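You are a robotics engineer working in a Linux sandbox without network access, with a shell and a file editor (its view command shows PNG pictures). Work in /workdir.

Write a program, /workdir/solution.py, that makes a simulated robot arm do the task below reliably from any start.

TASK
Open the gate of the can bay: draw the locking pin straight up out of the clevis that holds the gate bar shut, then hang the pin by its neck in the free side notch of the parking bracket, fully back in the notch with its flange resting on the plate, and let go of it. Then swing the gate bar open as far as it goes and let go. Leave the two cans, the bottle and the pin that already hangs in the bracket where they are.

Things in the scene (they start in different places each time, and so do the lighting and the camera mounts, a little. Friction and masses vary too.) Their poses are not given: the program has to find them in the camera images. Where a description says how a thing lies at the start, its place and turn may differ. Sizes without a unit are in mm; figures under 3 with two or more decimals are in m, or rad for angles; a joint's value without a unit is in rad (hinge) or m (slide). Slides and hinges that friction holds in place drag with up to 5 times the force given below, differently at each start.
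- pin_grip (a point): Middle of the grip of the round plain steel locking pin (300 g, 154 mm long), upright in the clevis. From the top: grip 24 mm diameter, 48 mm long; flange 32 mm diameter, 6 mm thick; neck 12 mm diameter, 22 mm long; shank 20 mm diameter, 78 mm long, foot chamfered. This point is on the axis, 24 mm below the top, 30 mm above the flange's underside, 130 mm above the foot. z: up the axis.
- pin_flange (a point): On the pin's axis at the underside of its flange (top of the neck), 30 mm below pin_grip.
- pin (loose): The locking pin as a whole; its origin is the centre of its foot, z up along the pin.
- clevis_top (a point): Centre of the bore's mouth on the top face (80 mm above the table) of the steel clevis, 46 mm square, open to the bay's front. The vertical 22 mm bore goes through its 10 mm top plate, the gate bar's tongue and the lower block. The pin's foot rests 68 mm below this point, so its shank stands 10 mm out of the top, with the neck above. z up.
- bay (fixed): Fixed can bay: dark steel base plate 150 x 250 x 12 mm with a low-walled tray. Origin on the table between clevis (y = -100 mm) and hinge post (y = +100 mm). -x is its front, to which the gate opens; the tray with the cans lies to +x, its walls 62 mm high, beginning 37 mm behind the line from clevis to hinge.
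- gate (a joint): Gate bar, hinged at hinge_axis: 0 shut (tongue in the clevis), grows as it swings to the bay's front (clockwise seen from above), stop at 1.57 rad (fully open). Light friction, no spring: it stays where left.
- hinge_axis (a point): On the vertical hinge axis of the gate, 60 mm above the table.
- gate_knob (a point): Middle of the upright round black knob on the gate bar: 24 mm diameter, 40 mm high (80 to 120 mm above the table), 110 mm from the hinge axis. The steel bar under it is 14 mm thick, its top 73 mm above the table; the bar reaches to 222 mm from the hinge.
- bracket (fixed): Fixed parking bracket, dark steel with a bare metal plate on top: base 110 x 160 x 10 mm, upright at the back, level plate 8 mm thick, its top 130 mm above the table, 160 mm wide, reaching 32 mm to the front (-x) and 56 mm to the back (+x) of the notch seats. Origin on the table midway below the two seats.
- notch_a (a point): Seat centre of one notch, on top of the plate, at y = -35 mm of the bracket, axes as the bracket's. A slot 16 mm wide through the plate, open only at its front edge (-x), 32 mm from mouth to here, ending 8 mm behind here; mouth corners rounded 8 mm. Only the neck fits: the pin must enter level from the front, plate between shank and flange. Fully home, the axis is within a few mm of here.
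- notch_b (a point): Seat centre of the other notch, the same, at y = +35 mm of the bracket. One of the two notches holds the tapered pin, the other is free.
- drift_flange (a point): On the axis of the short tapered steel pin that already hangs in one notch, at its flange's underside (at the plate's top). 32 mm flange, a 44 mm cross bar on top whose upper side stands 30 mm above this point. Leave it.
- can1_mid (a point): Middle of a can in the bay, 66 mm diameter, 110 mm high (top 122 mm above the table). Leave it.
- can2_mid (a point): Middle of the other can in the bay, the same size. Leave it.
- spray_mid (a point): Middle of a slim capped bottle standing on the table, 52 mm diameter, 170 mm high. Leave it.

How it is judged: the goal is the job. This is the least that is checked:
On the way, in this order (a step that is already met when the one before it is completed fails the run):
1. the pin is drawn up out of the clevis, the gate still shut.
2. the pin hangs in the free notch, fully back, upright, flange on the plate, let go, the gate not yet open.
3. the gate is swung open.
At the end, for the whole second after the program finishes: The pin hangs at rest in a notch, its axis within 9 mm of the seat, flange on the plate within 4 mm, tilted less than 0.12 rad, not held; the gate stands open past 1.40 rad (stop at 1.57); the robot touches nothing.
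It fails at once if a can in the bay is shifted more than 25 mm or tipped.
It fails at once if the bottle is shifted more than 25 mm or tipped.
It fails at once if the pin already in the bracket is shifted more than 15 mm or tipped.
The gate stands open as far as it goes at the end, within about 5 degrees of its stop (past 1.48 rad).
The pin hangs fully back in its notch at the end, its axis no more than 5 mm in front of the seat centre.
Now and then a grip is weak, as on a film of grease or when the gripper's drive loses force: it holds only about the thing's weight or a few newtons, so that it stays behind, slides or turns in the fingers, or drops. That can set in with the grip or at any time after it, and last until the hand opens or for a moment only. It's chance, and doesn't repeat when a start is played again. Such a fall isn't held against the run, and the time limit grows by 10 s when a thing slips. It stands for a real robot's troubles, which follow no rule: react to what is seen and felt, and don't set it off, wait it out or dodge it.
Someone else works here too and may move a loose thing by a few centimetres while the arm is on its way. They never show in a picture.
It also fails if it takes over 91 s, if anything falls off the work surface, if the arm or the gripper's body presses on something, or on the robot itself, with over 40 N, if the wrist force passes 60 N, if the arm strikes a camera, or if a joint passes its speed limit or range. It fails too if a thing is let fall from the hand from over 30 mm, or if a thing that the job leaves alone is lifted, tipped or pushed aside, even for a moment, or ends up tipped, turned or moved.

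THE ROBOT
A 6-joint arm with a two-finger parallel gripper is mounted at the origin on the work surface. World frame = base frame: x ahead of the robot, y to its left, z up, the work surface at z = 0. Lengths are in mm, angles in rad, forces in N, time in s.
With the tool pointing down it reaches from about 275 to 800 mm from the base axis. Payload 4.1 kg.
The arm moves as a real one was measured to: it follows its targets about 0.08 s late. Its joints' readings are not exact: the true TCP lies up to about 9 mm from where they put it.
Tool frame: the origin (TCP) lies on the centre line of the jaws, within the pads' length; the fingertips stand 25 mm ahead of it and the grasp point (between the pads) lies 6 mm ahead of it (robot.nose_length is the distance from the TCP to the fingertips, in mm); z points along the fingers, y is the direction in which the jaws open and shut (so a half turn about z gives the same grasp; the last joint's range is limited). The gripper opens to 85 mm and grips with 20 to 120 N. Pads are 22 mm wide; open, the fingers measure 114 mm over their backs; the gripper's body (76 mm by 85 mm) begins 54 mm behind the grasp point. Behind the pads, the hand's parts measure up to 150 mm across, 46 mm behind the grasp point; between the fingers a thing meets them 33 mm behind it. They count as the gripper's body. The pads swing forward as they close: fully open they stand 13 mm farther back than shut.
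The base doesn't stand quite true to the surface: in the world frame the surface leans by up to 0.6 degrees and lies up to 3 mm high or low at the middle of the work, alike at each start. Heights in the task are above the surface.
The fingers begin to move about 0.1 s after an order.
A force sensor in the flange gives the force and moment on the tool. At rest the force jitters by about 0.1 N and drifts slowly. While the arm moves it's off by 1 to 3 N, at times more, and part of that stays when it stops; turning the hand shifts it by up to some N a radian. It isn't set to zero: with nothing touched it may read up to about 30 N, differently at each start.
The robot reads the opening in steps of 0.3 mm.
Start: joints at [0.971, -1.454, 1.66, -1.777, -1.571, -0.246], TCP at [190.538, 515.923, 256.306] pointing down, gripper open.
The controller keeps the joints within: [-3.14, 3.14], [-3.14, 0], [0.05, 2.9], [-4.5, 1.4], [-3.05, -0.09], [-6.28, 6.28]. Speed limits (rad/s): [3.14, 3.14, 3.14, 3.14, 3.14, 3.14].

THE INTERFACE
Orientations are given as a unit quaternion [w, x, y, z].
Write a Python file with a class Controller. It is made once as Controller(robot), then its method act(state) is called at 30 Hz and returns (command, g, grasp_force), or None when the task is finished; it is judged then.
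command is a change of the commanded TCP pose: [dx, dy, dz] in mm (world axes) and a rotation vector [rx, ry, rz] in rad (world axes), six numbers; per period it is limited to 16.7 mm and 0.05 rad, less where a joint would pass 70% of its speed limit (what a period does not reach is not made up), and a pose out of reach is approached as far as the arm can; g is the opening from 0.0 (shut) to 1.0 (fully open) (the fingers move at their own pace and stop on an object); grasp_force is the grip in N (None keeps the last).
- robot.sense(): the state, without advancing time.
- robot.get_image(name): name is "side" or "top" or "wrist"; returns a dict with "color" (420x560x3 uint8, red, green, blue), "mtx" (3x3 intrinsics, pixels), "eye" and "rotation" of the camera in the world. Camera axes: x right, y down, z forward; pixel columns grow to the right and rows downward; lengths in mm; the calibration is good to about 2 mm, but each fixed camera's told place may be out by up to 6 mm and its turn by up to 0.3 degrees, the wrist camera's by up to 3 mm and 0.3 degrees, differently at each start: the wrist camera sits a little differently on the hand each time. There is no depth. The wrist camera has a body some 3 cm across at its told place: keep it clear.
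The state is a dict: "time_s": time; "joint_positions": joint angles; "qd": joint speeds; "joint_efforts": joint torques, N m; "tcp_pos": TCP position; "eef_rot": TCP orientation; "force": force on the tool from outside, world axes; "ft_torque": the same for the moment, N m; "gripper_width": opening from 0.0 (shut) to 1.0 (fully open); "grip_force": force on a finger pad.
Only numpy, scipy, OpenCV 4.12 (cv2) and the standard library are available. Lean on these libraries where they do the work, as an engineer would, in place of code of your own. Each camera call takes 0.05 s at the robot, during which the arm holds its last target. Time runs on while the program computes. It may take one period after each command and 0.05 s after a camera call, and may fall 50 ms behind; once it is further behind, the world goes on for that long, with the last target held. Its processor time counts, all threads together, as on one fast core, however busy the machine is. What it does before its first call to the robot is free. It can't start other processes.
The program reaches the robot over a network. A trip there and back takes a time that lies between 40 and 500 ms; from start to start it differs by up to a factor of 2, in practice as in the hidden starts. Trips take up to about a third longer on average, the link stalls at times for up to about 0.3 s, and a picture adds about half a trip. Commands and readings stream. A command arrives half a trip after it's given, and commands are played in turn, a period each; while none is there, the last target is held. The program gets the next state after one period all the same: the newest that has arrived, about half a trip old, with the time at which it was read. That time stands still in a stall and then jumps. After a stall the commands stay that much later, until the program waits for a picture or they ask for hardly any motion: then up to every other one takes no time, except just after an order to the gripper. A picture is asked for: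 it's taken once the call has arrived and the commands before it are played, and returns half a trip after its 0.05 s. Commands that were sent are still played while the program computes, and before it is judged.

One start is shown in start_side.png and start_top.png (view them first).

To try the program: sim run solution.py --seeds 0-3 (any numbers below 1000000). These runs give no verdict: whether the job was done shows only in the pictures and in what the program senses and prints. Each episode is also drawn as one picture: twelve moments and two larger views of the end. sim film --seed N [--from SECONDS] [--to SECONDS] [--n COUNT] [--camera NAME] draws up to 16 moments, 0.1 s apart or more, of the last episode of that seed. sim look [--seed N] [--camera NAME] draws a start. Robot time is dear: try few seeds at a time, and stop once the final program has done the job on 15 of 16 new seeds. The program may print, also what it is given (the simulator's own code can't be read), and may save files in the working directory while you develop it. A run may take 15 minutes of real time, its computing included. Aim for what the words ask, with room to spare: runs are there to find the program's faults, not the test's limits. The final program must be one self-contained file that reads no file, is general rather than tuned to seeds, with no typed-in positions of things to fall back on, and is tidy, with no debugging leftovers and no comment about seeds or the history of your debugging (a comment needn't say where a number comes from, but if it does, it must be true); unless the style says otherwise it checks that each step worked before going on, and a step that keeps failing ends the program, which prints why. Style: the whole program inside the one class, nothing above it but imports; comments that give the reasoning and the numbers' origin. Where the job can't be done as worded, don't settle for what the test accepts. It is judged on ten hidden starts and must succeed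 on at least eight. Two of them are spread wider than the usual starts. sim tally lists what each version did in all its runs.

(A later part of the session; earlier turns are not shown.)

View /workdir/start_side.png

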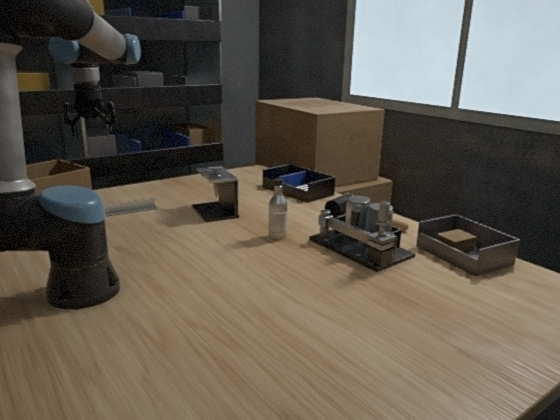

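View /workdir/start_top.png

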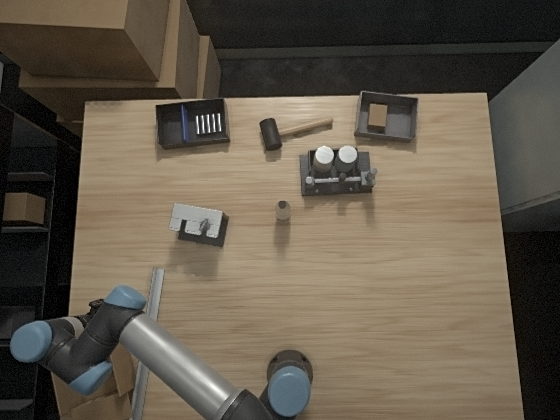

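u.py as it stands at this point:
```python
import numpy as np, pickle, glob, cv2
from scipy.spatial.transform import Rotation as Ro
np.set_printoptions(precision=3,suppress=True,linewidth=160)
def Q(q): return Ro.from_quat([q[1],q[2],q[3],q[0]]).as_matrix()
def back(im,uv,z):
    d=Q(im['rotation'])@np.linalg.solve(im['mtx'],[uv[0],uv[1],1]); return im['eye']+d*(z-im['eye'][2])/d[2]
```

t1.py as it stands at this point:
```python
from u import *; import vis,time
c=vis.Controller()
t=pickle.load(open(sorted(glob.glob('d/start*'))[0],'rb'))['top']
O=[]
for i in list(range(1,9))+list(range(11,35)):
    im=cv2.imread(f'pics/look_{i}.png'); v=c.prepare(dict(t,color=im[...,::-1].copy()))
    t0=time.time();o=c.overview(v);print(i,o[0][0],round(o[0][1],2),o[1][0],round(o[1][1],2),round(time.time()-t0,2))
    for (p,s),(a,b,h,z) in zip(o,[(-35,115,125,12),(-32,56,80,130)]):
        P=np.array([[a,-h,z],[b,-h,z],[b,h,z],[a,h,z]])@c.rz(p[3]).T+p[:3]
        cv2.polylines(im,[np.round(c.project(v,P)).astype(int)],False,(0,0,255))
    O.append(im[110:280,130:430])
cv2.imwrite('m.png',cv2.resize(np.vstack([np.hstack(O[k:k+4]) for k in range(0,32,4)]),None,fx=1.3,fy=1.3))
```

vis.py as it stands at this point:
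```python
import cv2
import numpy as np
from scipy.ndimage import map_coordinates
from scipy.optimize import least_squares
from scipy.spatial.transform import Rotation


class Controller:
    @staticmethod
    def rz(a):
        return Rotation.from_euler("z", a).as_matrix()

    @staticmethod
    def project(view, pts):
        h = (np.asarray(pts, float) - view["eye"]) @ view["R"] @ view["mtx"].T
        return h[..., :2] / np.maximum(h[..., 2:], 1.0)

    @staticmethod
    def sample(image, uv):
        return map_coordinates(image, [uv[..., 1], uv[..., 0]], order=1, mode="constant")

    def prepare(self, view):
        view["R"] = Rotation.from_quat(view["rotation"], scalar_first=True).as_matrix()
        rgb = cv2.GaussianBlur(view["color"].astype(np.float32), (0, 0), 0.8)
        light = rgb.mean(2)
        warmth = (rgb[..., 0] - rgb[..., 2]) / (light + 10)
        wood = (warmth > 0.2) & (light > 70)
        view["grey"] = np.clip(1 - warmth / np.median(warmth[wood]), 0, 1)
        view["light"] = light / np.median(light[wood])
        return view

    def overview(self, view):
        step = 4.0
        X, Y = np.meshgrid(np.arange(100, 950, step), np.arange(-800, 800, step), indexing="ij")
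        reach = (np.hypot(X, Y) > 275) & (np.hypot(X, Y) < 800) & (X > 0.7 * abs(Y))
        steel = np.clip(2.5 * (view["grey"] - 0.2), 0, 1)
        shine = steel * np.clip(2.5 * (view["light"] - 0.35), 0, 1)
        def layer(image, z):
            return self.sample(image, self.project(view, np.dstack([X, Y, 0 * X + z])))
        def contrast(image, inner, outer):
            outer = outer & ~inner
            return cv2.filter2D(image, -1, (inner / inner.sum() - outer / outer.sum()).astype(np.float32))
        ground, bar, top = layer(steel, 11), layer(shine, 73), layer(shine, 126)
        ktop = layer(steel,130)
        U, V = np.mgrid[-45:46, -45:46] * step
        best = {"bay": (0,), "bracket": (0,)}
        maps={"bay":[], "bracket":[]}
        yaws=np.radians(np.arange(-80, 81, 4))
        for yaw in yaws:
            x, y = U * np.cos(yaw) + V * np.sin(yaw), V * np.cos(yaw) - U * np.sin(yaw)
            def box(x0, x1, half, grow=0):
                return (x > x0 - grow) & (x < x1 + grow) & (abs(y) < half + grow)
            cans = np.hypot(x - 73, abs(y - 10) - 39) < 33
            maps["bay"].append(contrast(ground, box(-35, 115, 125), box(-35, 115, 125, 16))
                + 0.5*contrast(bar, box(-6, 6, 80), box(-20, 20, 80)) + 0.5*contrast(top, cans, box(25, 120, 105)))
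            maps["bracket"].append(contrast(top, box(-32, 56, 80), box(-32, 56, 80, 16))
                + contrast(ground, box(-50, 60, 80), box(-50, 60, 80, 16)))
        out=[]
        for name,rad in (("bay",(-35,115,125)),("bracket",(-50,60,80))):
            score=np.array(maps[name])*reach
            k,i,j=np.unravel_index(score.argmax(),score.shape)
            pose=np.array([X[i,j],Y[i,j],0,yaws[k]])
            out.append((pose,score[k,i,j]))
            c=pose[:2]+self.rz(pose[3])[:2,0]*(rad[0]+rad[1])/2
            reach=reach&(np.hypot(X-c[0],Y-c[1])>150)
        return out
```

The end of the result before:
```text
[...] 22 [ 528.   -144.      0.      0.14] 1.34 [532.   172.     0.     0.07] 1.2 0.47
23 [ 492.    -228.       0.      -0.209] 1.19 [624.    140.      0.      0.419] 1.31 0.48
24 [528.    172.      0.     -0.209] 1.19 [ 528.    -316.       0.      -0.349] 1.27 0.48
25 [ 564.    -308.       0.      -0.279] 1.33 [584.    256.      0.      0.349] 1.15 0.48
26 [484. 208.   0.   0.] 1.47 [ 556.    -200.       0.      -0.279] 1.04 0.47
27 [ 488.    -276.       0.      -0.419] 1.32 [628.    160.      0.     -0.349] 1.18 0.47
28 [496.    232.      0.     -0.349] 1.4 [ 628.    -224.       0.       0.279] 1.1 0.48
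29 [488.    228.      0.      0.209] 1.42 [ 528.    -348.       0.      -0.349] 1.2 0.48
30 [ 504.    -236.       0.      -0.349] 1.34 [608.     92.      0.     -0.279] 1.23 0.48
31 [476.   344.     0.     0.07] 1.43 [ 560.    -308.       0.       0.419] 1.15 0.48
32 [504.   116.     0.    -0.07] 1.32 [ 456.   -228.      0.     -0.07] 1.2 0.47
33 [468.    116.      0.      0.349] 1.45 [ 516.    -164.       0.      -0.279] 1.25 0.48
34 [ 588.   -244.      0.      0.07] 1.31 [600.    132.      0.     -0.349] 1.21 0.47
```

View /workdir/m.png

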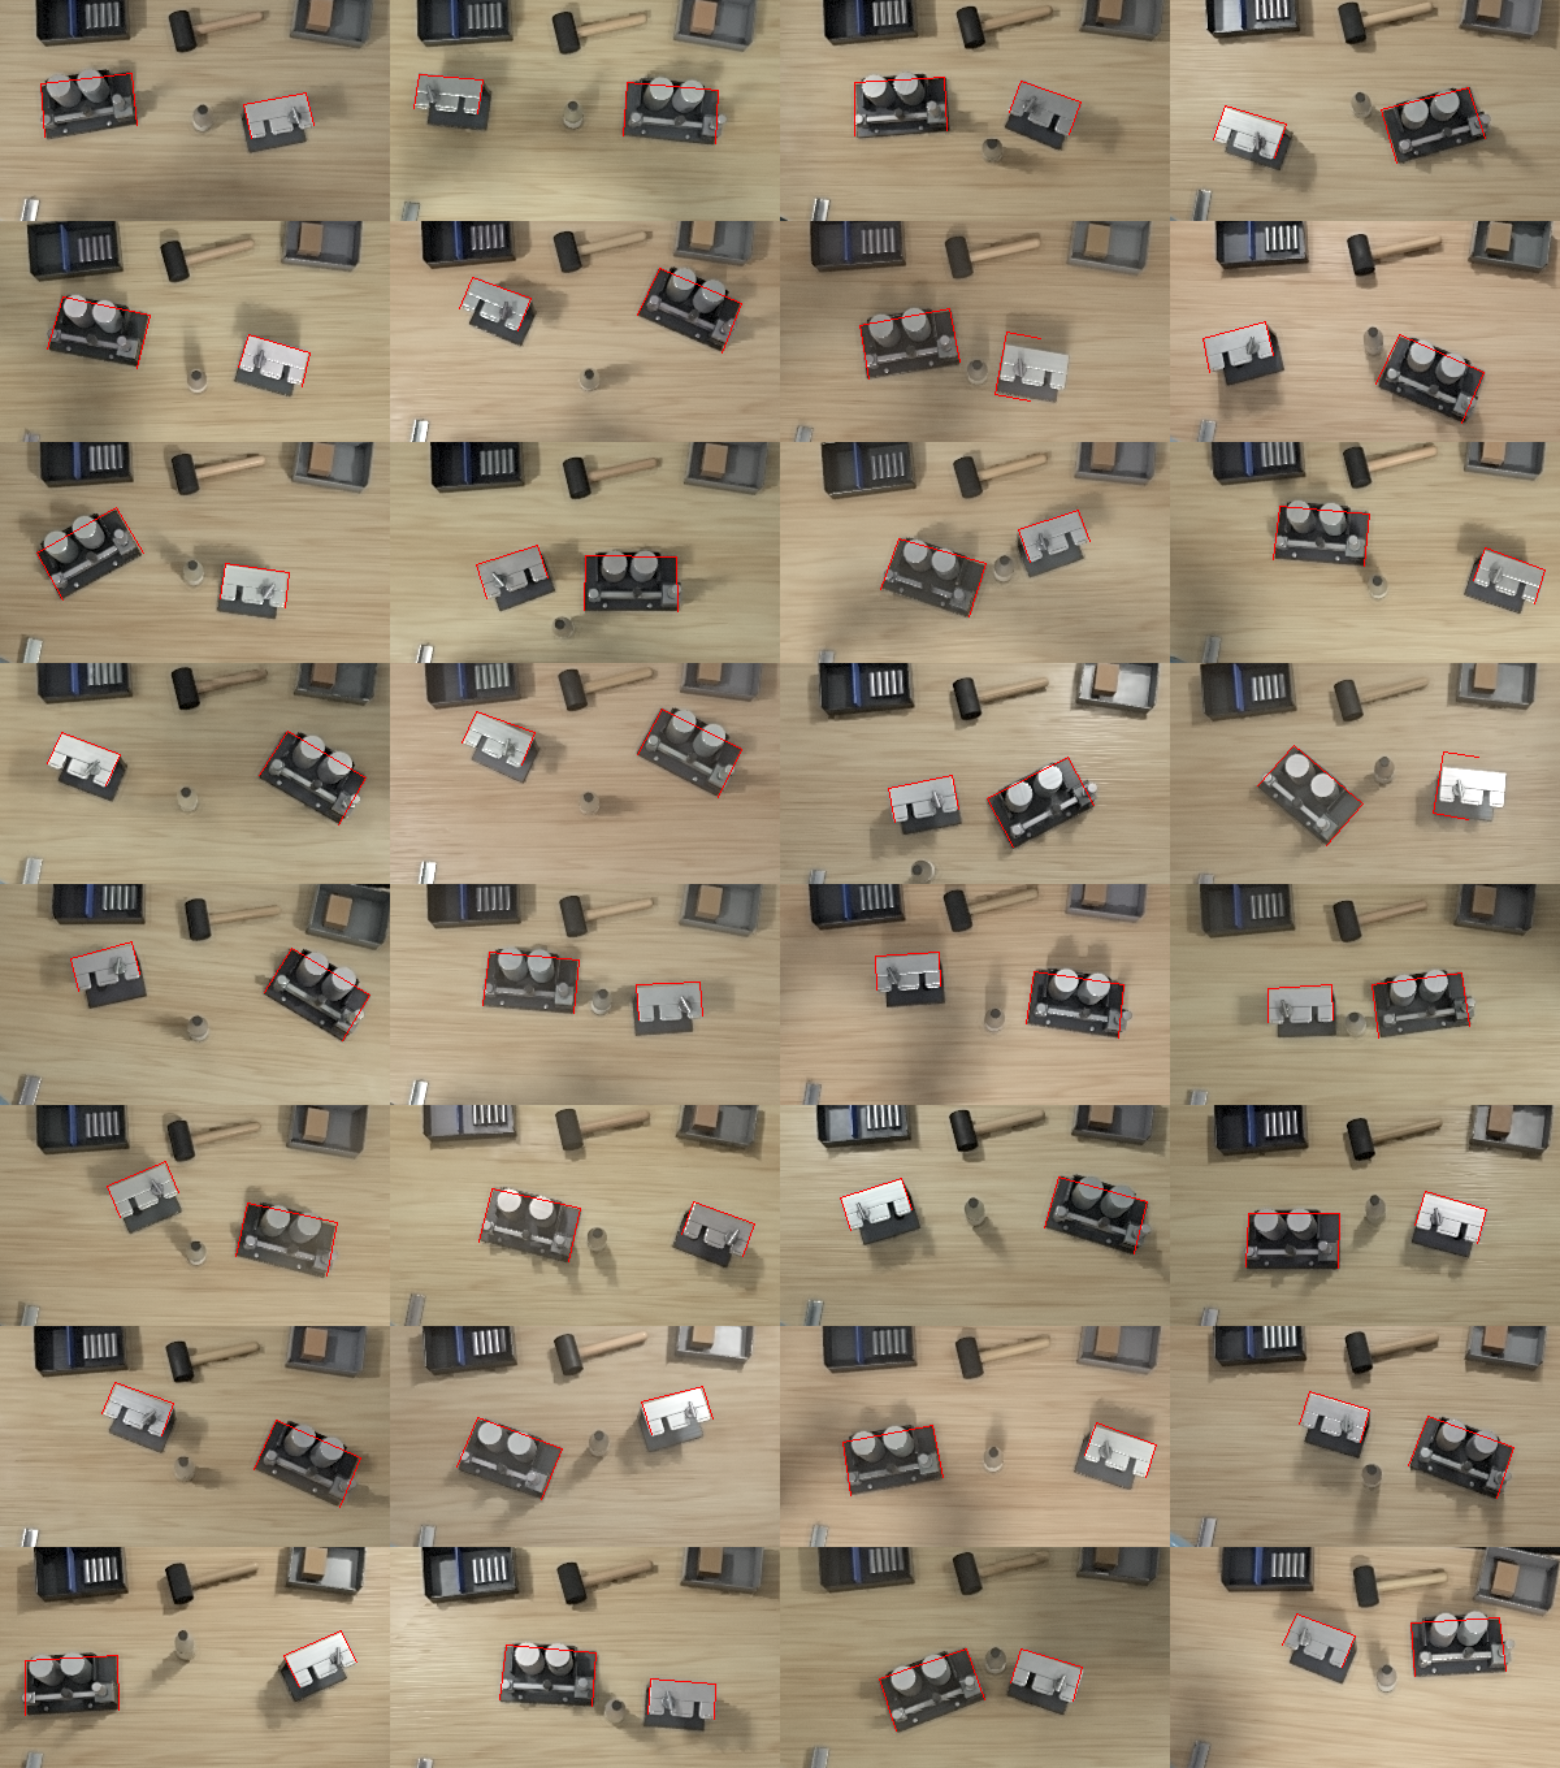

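```bash
cd /workdir; cat > t2.py <<'E'
from u import *; import vis,time
c=vis.Controller()
t=pickle.load(open(sorted(glob.glob('d/start*'))[0],'rb'))['top']
O=[]
for i in (7,18,26,16,24):
    im=cv2.imread(f'pics/look_{i}.png'); v=c.prepare(dict(t,color=im[...,::-1].copy()))
    g=lambda a:cv2.cvtColor(np.uint8(np.clip(a,0,1)*255),cv2.COLOR_GRAY2BGR)
    O.append(np.hstack([x[140:260,150:400] for x in (im,g(v['grey']),g(v['light']/1.5))]))
cv2.imwrite('m.png',cv2.resize(np.vstack(O),None,fx=2.2,fy=2.2))
E
python3 t2.py
```

View /workdir/m.png

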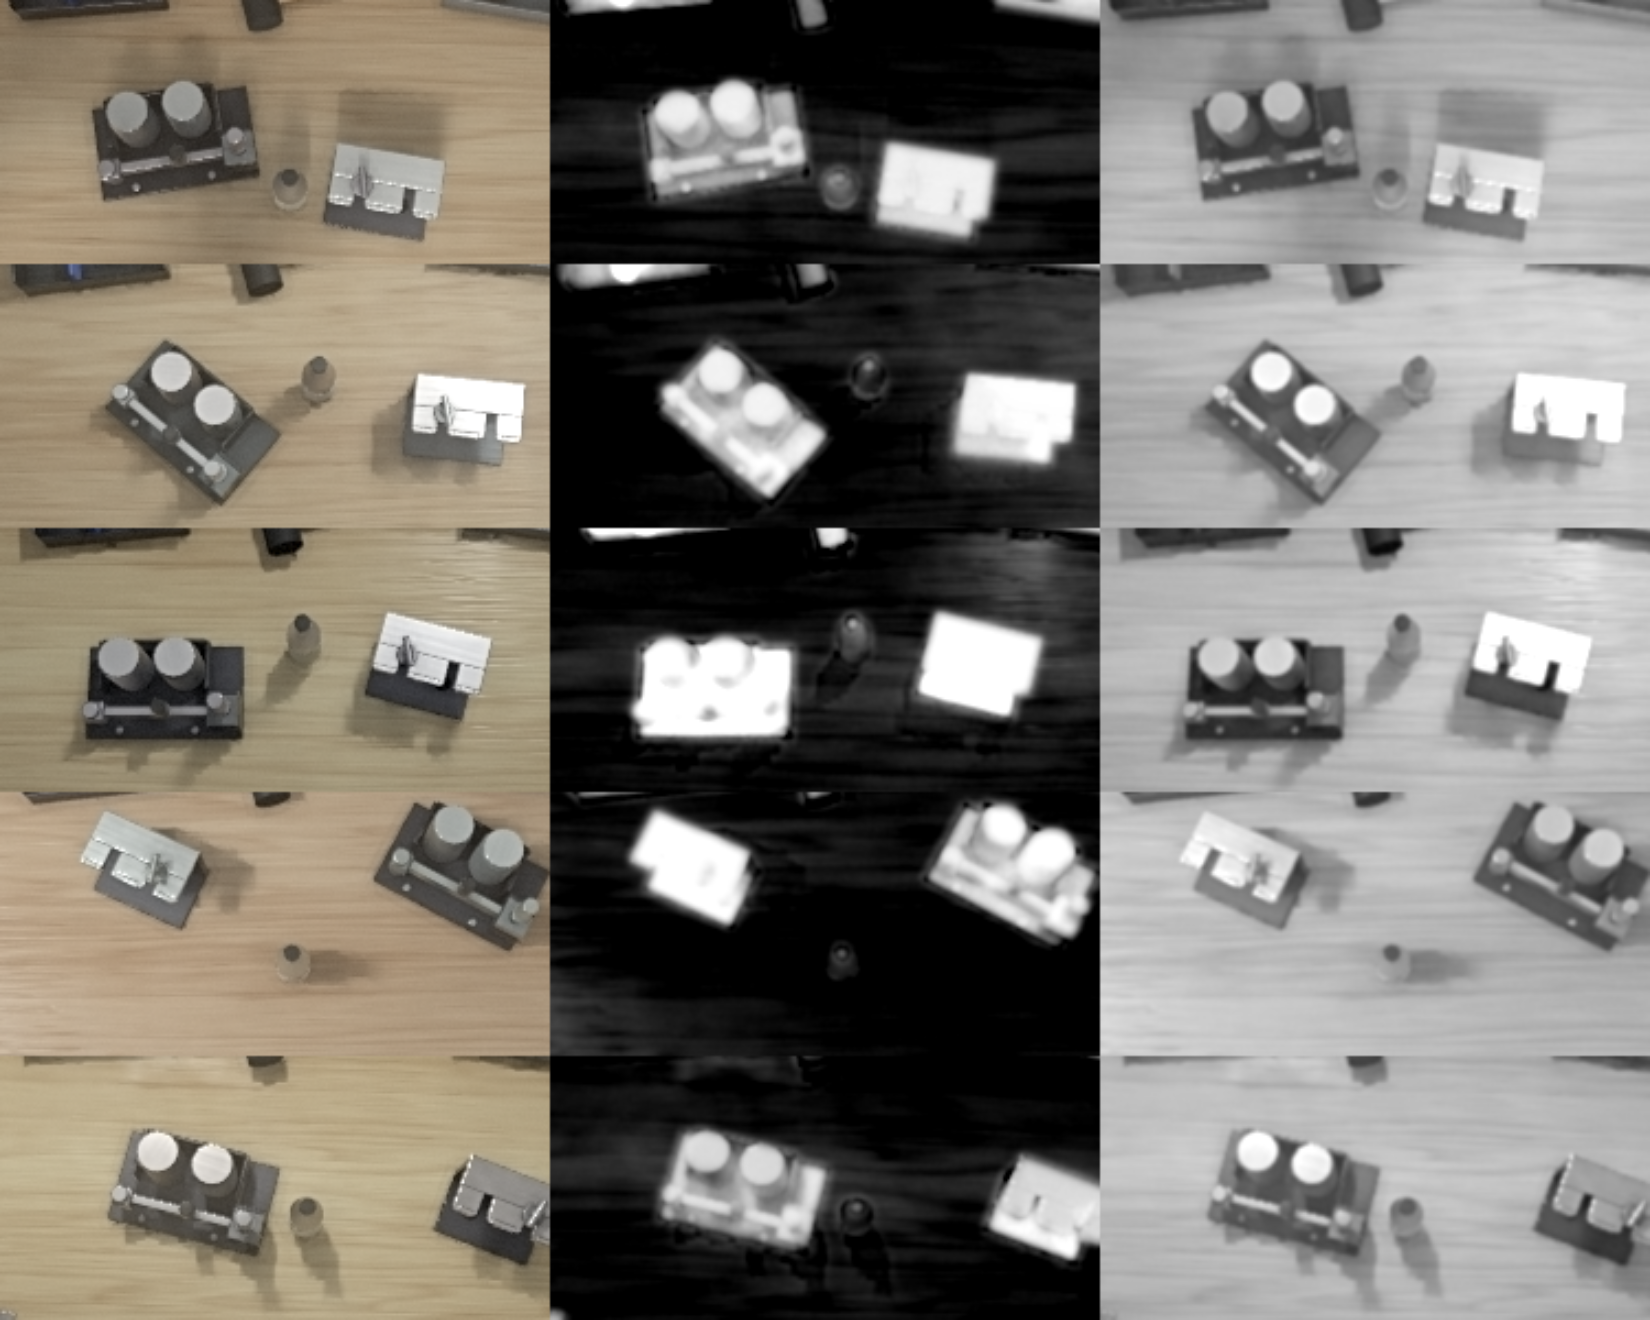

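```bash
cd /workdir; sed -i 's/            out.append((pose,score\[k,i,j\]))/&; self.dbg=score.max((1,2))/' vis.py; cat > t2.py <<'E'
from u import *; import vis,time
c=vis.Controller()
t=pickle.load(open(sorted(glob.glob('d/start*'))[0],'rb'))['top']
for i in (7,18,26,16,24):
    im=cv2.imread(f'pics/look_{i}.png'); v=c.prepare(dict(t,color=im[...,::-1].copy()))
    c.overview(v);print(c.dbg.round(2))
E
python3 t2.py
```

```text
[0.91 0.88 0.87 0.86 0.85 0.87 0.88 0.89 0.9  0.91 0.92 0.91 0.9  0.9  0.92 0.94 0.98 1.02 1.03 1.01 0.9  0.95 0.92 0.89 0.87 0.86 0.85 0.83 0.82 0.81 0.82
 0.86 0.88 0.91 0.94 0.98 1.01 1.04 1.05 1.04 1.05]
[0.85 0.83 0.84 0.85 0.83 0.83 0.85 0.85 0.86 0.84 0.84 0.84 0.84 0.84 0.85 0.86 0.89 0.92 0.95 0.93 0.81 0.84 0.8  0.78 0.75 0.74 0.74 0.74 0.74 0.75 0.78
 0.81 0.84 0.87 0.89 0.91 0.93 0.95 0.96 0.98 0.99]
[0.81 0.77 0.75 0.76 0.76 0.79 0.8  0.81 0.83 0.84 0.85 0.84 0.84 0.87 0.93 1.   1.04 1.04 1.   0.94 0.84 0.87 0.84 0.82 0.8  0.79 0.78 0.76 0.76 0.76 0.76
 0.79 0.8  0.82 0.84 0.87 0.92 0.96 0.98 0.98 0.96]
[0.88 0.85 0.84 0.82 0.81 0.79 0.79 0.81 0.84 0.88 0.91 0.95 0.99 1.05 1.1  1.11 1.07 1.02 0.99 0.97 0.91 0.92 0.92 0.93 0.93 0.92 0.93 0.92 0.9  0.9  0.91
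 0.91 0.91 0.9  0.88 0.88 0.89 0.9  0.89 0.88 0.87]
[0.84 0.83 0.87 0.9  0.92 0.94 0.97 0.98 1.01 1.03 1.06 1.1  1.16 1.22 1.27 1.27 1.22 1.15 1.08 1.02 0.94 0.96 0.94 0.92 0.88 0.85 0.82 0.79 0.81 0.83 0.86
 0.89 0.89 0.9  0.9  0.89 0.89 0.89 0.88 0.86 0.86]
```

```bash
cd /workdir; cat > vis.py <<'E'
import cv2
import numpy as np
from scipy.ndimage import map_coordinates
from scipy.optimize import least_squares
from scipy.spatial.transform import Rotation


class Controller:
    # ------------------------------------------------------------------ geometry

    @staticmethod
    def place(pose, pts):
        """Points of a fixture's frame in the world; a pose is (x, y, z, yaw)."""
        c, s = np.cos(pose[3]), np.sin(pose[3])
        return np.asarray(pts, float) @ np.array([[c, s, 0], [-s, c, 0], [0, 0, 1]]) + pose[:3]

    @staticmethod
    def ring(x, y, z, radius, count=24):
        a = np.linspace(0, 2 * np.pi, count + 1)
        return np.c_[x + radius * np.cos(a), y + radius * np.sin(a), np.full_like(a, z)]

    @staticmethod
    def line(a, b, spacing=3.0):
        return np.linspace(a, b, int(np.linalg.norm(np.subtract(a, b)) / spacing) + 2)

    @staticmethod
    def pieces(*curves):
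        """Cut polylines into short straight pieces: an array (piece, end, xyz)."""
        return np.concatenate([np.stack([c[:-1], c[1:]], 1) for c in curves])

    def outline(self, x0, x1, y0, y1, z, spacing=3.0):
        corners = [(x0, y0, z), (x1, y0, z), (x1, y1, z), (x0, y1, z)]
        return [self.line(corners[i - 1], corners[i], spacing) for i in range(4)]

    def solids(self, name):
        def box(*spans):
            return np.array(np.meshgrid(*spans)).reshape(3, -1).T

        def post(x, y, z0, z1, radius):
            return np.r_[self.ring(x, y, z0, radius, 12), self.ring(x, y, z1, radius, 12)]

        if name == "bay":
            return [(box((-35, 115), (-125, 125), (0, 12)), 1),
                    (box((37, 112), (-70, 100), (12, 62)), 1),
                    (box((-6, 6), (-100, 100), (59, 73)), 2),
                    (box((-23, 23), (-123, -77), (60, 80)), 2),
                    (post(0, 100, 60, 95, 13), 2), (post(0, -100, 80, 166, 12), 2),
                    (post(73, 50, 80, 122, 33), 2), (post(73, -28, 80, 122, 33), 2)]
        return [(box((-50, 60), (-80, 80), (0, 10)), 1), (box((44, 56), (-80, 80), (10, 122)), 1),
                (box((-32, 56), (-80, 80), (122, 130)), 2),
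                (box((-32, 8), (27, 43), (130,)), 1), (box((-32, 8), (-43, -27), (130,)), 1)]

    def bay_edges(self):
        return self.pieces(*self.outline(-35, 115, -125, 125, 12, 6), *self.outline(-23, 23, -123, -77, 80),
                           self.ring(0, -100, 166, 12), self.ring(0, -10, 120, 12))

    def bracket_edges(self):
        curves = [self.line((56, -80, 130), (56, 80, 130)), self.line((-32, -19, 130), (-32, 19, 130))]
        for s in (-1, 1):
            curves += [self.line((x0, s * y0, 130), (x1, s * y1, 130)) for x0, y0, x1, y1 in (
                (-24, 80, 56, 80), (-32, 51, -32, 72), (-24, 43, 8, 43), (-24, 27, 8, 27), (8, 27, 8, 43))]
        return self.pieces(*curves)

    # ------------------------------------------------------------------ vision

    @staticmethod
    def project(view, pts):
        h = (np.asarray(pts, float) - view["eye"]) @ view["R"] @ view["mtx"].T
        return h[..., :2] / np.maximum(h[..., 2:], 1.0)

    @staticmethod
    def unproject(view, uv, z):
        ray = view["R"] @ np.linalg.solve(view["mtx"], [uv[0], uv[1], 1.0])
        return view["eye"] + ray * (z - view["eye"][2]) / ray[2]

    @staticmethod
    def sample(image, uv):
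        return map_coordinates(image, [uv[..., 1], uv[..., 0]], order=1, mode="nearest")

    @staticmethod
    def prepare(view):
        view["R"] = Rotation.from_quat(view["rotation"], scalar_first=True).as_matrix()
        rgb = cv2.GaussianBlur(view["color"].astype(np.float32), (0, 0), 0.9)
        light = rgb.mean(2)
        warmth = (rgb[..., 0] - rgb[..., 2]) / (light + 10)
        wood = (warmth > 0.2) & (light > 70)
        view["grey"] = np.clip(1 - warmth / np.median(warmth[wood]), 0, 1)
        view["light"] = np.log((light + 20) / (np.median(light[wood]) + 20))
        return view

    def draw(self, view, solids, pose):
        canvas = np.zeros(view["grey"].shape, np.uint8)
        for corners, shade in solids:
            uv = np.int32(16 * self.project(view, self.place(pose, corners)))
            cv2.fillConvexPoly(canvas, cv2.convexHull(uv), shade, shift=4)
        return canvas

    def find_fixture(self, view, name):
        solids = self.solids(name)
        steel = cv2.morphologyEx(np.uint8(view["grey"] > 0.4), cv2.MORPH_CLOSE, np.ones((3, 3)))
        steel = cv2.morphologyEx(steel, cv2.MORPH_OPEN, np.ones((5, 5)))
        count, labels, stats, centres = cv2.connectedComponentsWithStats(steel)
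        best = (0.0, None)
        self.dbg=[]
        for i in range(1, count):
            spot = self.unproject(view, centres[i], 60)
            if not (800 < stats[i, cv2.CC_STAT_AREA] < 12000 and 275 < np.hypot(*spot[:2]) < 850):
                continue
            x, y, w, h = stats[i, :4]
            window = np.s_[max(y - 40, 0):y + h + 40, max(x - 40, 0):x + w + 40]
            for yaw in np.radians(np.arange(-90, 91, 3)):
                pose = np.r_[spot[:2], 0, yaw]
                drawing = self.draw(view, solids, pose)
                u, v, du, dv = cv2.boundingRect(drawing)
                u, v = max(u - 5, 0), max(v - 5, 0)
                patch = drawing[v:v + dv + 10, u:u + du + 10]
                if np.any(np.greater(patch.shape, steel[window].shape)):
                    continue
                inside = np.float32(patch > 0)
                shape = cv2.matchTemplate(view["grey"][window], inside, cv2.TM_CCOEFF_NORMED)
                _, score, _, (a, b) = cv2.minMaxLoc(shape)
                light = view["light"][window][b:b + patch.shape[0], a:a + patch.shape[1]]
                score += 0.5 * np.corrcoef(light[patch > 0], patch[patch > 0])[0, 1]
                self.dbg.append((i,yaw,score))
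                if score > best[0]:
                    shift = [window[1].start + a - u, window[0].start + b - v]
                    pose[:2] = self.unproject(view, self.project(view, spot) + shift, 60)[:2]
                    best = (score, pose)
        return best

    def edge_strength(self, view, uv, normal):
        steps = [self.sample(view[k], uv + normal) - self.sample(view[k], uv - normal) for k in ("grey", "light")]
        return np.hypot(*steps)

    def trace(self, view, edges):
        ends = self.project(view, edges)
        along = ends[:, 1] - ends[:, 0]
        normal = along[:, ::-1] * [1, -1] / (np.linalg.norm(along, axis=1, keepdims=True) + 1e-9)
        uv = ends.mean(1)
        return uv, normal, np.all((uv > 4) & (uv < np.array(view["grey"].shape[::-1]) - 5), axis=1)

    def search(self, view, model, candidates):
        def score(params):
            uv, normal, inside = self.trace(view, model(params))
            return np.mean(inside * np.minimum(self.edge_strength(view, uv, 2.5 * normal), 0.6))
        return max(candidates, key=score)

    def fit(self, view, model, start, spread, reaches=(7, 5, 3, 2, 2)):
        params = start = np.array(start, float)
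        for reach in reaches:
            uv, normal, inside = self.trace(view, model(params))
            offsets = np.arange(-reach, reach + 0.1, 0.25)
            strength = self.edge_strength(view, uv[:, None] + offsets[:, None] * normal[:, None], normal[:, None])
            peak = np.argmax(strength * (1 - 0.3 * (offsets / reach) ** 2), axis=1)
            found = uv + offsets[peak, None] * normal
            weight = inside * np.clip((strength.max(1) - 0.05) / 0.2, 0, 1)

            def miss(p):
                return np.sum((self.project(view, model(p)).mean(1) - found) * normal, axis=1)

            params = least_squares(lambda p: np.r_[weight * miss(p), (p - start) / spread], params,
                                   loss="cauchy", f_scale=reach / 3, x_scale=spread, max_nfev=12).x
        good = (abs(miss(params)) < 1.2) & (weight > 0.25)
        return params, good.sum() / max(inside.sum(), 0.5 * len(inside))

    def locate(self, view, edges, pose, doubt):
        def model(p):
            return self.place(p, edges)
        steps = np.arange(-doubt, doubt + 1, 2.0)
        pose = self.search(view, model, [pose + [x, y, 0, 0] for x in steps for y in steps])
        return self.fit(view, model, pose, [10, 10, 10, 0.1])
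E
cat > t1.py <<'E'
from u import *; import vis,time
c=vis.Controller()
t=pickle.load(open(sorted(glob.glob('d/start*'))[0],'rb'))['top']
for i in list(range(1,9))+list(range(11,35)):
    im=cv2.imread(f'pics/look_{i}.png'); v=c.prepare(dict(t,color=im[...,::-1].copy()))
    t0=time.time()
    for n in ('bay','bracket'):
        s,p=c.find_fixture(v,n);b=max(c.dbg,key=lambda d:d[2])
        print(p.round(2),round(s,2),round(max(d[2] for d in c.dbg if d[0]!=b[0] or abs(d[1]-b[1])>.4),2),end=' | ')
    print(i,round(time.time()-t0,2))
v=c.prepare(t);bay=c.find_fixture(v,'bay')[1];br=c.find_fixture(v,'bracket')[1]
ims,log=pickle.load(open('d/p1.pkl','rb'));O=[]
for k,im in enumerate(ims):
    v=c.prepare(im);E=c.bay_edges() if k<4 else c.bracket_edges();t0=time.time()
    p,q=c.locate(v,E,bay if k<4 else br,24);print(p,q,c.place(p,[0,-100,166]),time.time()-t0)
    I=cv2.resize(im['color'][...,::-1],None,fx=1.6,fy=1.6,interpolation=cv2.INTER_CUBIC)
    for u in c.project(v,c.place(p,E)).mean(1): cv2.circle(I,np.int32(np.round((u+.5)*1.6-.5)),1,(0,0,255),-1)
    O.append(I)
cv2.imwrite('m.png',np.vstack([np.hstack(O[k:k+2]) for k in (0,2,4)]))
E
python3 t1.py
```

View /workdir/m.png

```text
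[571.24 303.13   0.     0.16] 1.26 0.86 | [ 550.99 -204.43    0.      0.21] 1.36 1.07 | 1 0.16
[ 555.48 -217.91    0.     -0.1 ] 1.3 0.84 | [597.45 362.07   0.    -0.16] 1.33 1.16 | 2 0.15
[565.96 212.56   0.     0.1 ] 1.24 0.87 | [ 571.12 -161.77    0.     -0.37] 1.37 1.11 | 3 0.16
[ 520.95 -186.16    0.      0.26] 1.29 0.87 | [500.08 304.29   0.    -0.31] 1.35 1.07 | 4 0.15
[554.99 285.98   0.    -0.21] 1.28 0.88 | [ 490.95 -181.97    0.     -0.26] 1.37 1.08 | 5 0.15
[ 621.52 -260.46    0.     -0.37] 1.21 0.77 | [628.4  244.85   0.    -0.37] 1.33 1.03 | 6 0.15
[520.27 184.34   0.     0.21] 1.26 0.79 | [ 471.57 -135.97    0.     -0.16] 1.38 1.09 | 7 0.15
[ 434.41 -154.21    0.     -0.42] 1.29 0.83 | [517.9  323.61   0.     0.31] 1.37 1.12 | 8 0.14
[557.26 281.59   0.     0.52] 1.29 0.8 | [ 478.28 -135.53    0.     -0.1 ] 1.34 1.05 | 11 0.15
[ 472.68 -113.86    0.      0.05] 1.28 0.79 | [507.16 186.93   0.     0.42] 1.33 1.07 | 12 0.14
[490.59 141.34   0.    -0.37] 1.26 0.84 | [ 603.52 -192.75    0.      0.37] 1.34 1.05 | 13 0.15
[604.92 138.78   0.    -0.16] 1.19 0.85 | [ 500.99 -347.56    0.     -0.37] 1.33 1.07 | 14 0.15
[ 557.45 -290.77    0.     -0.58] 1.33 0.84 | [592.21 300.08   0.    -0.37] 1.38 1.08 | 15 0.15
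[ 627.11 -259.23    0.     -0.42] 1.26 0.88 | [645.59 239.34   0.    -0.42] 1.33 1.07 | 16 0.15
[ 487.53 -185.6     0.      0.52] 1.29 0.81 | [493.82 139.78   0.     0.21] 1.38 1.1 | 17 0.14
[508.88 191.01   0.    -0.73] 1.27 0.83 | [ 528.44 -260.4     0.     -0.1 ] 1.35 1.18 | 18 0.15
[ 568.43 -303.65    0.     -0.52] 1.29 0.79 | [629.22 236.05   0.     0.26] 1.36 1.1 | 19 0.15
[589.21 169.84   0.    -0.1 ] 1.22 0.85 | [ 542.09 -200.52    0.      0.1 ] 1.33 1.07 | 20 0.15
[ 535.02 -257.64    0.     -0.16] 1.28 0.81 | [614.5  182.43   0.     0.1 ] 1.35 1.09 | 21 0.15
[ 528.94 -151.65    0.      0.16] 1.22 0.83 | [530.01 173.5    0.     0.05] 1.33 1.1 | 22 0.15
[ 493.03 -225.39    0.     -0.31] 1.14 0.77 | [620.37 141.61   0.     0.42] 1.36 1.08 | 23 0.15
[534.68 173.56   0.    -0.26] 1.2 0.83 | [ 531.05 -318.51    0.     -0.37] 1.31 1.08 | 24 0.15
[ 567.02 -310.24    0.     -0.26] 1.28 0.87 | [586.78 256.91   0.     0.31] 1.39 1.18 | 25 0.15
[484.6  208.67   0.     0.  ] 1.27 0.83 | [ 555.66 -202.15    0.     -0.31] 1.39 1.13 | 26 0.14
[ 493.62 -276.88    0.     -0.42] 1.21 0.82 | [626.27 162.32   0.    -0.31] 1.34 1.08 | 27 0.15
[494.04 229.99   0.    -0.31] 1.28 0.87 | [ 626.14 -224.28    0.      0.31] 1.36 1.12 | 28 0.15
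[490.27 232.58   0.     0.16] 1.26 0.81 | [ 527.19 -349.01    0.     -0.31] 1.36 1.13 | 29 0.15
[ 506.3  -238.16    0.     -0.37] 1.27 0.8 | [606.29  92.47   0.    -0.26] 1.37 1.1 | 30 0.14
[482.14 343.38   0.     0.1 ] 1.23 0.88 | [ 559.77 -313.15    0.      0.47] 1.35 1.1 | 31 0.16
[507.23 114.56   0.    -0.05] 1.27 0.84 | [ 458.61 -232.32    0.     -0.1 ] 1.34 1.05 | 32 0.14
[471.07 115.72   0.     0.37] 1.29 0.79 | [ 517.44 -165.67    0.     -0.37] 1.37 1.09 | 33 0.14
[ 589.41 -242.65    0.      0.05] 1.28 0.79 | [603.2  134.12   0.    -0.37] 1.37 1.06 | 34 0.15
[570.004 302.694   4.401   0.178] 0.6814516129032258 [587.696 204.271 170.401] 0.0885467529296875
[570.987 301.826   5.986   0.177] 0.6359649122807017 [588.55  203.38  171.986] 0.0877692699432373
[572.784 302.756   5.272   0.18 ] 0.5978260869565217 [590.731 204.379 171.272] 0.08771848678588867
[571.62  305.148   5.228   0.173] 0.639269406392694 [588.802 206.635 171.228] 0.09058094024658203
[ 549.696 -201.629    8.913    0.197] 0.8290155440414507 [ 569.298 -299.689  174.913] 0.07427716255187988
[ 549.601 -202.442    8.401    0.201] 0.8911917098445595 [ 569.55  -300.432  174.401] 0.07412147521972656
```

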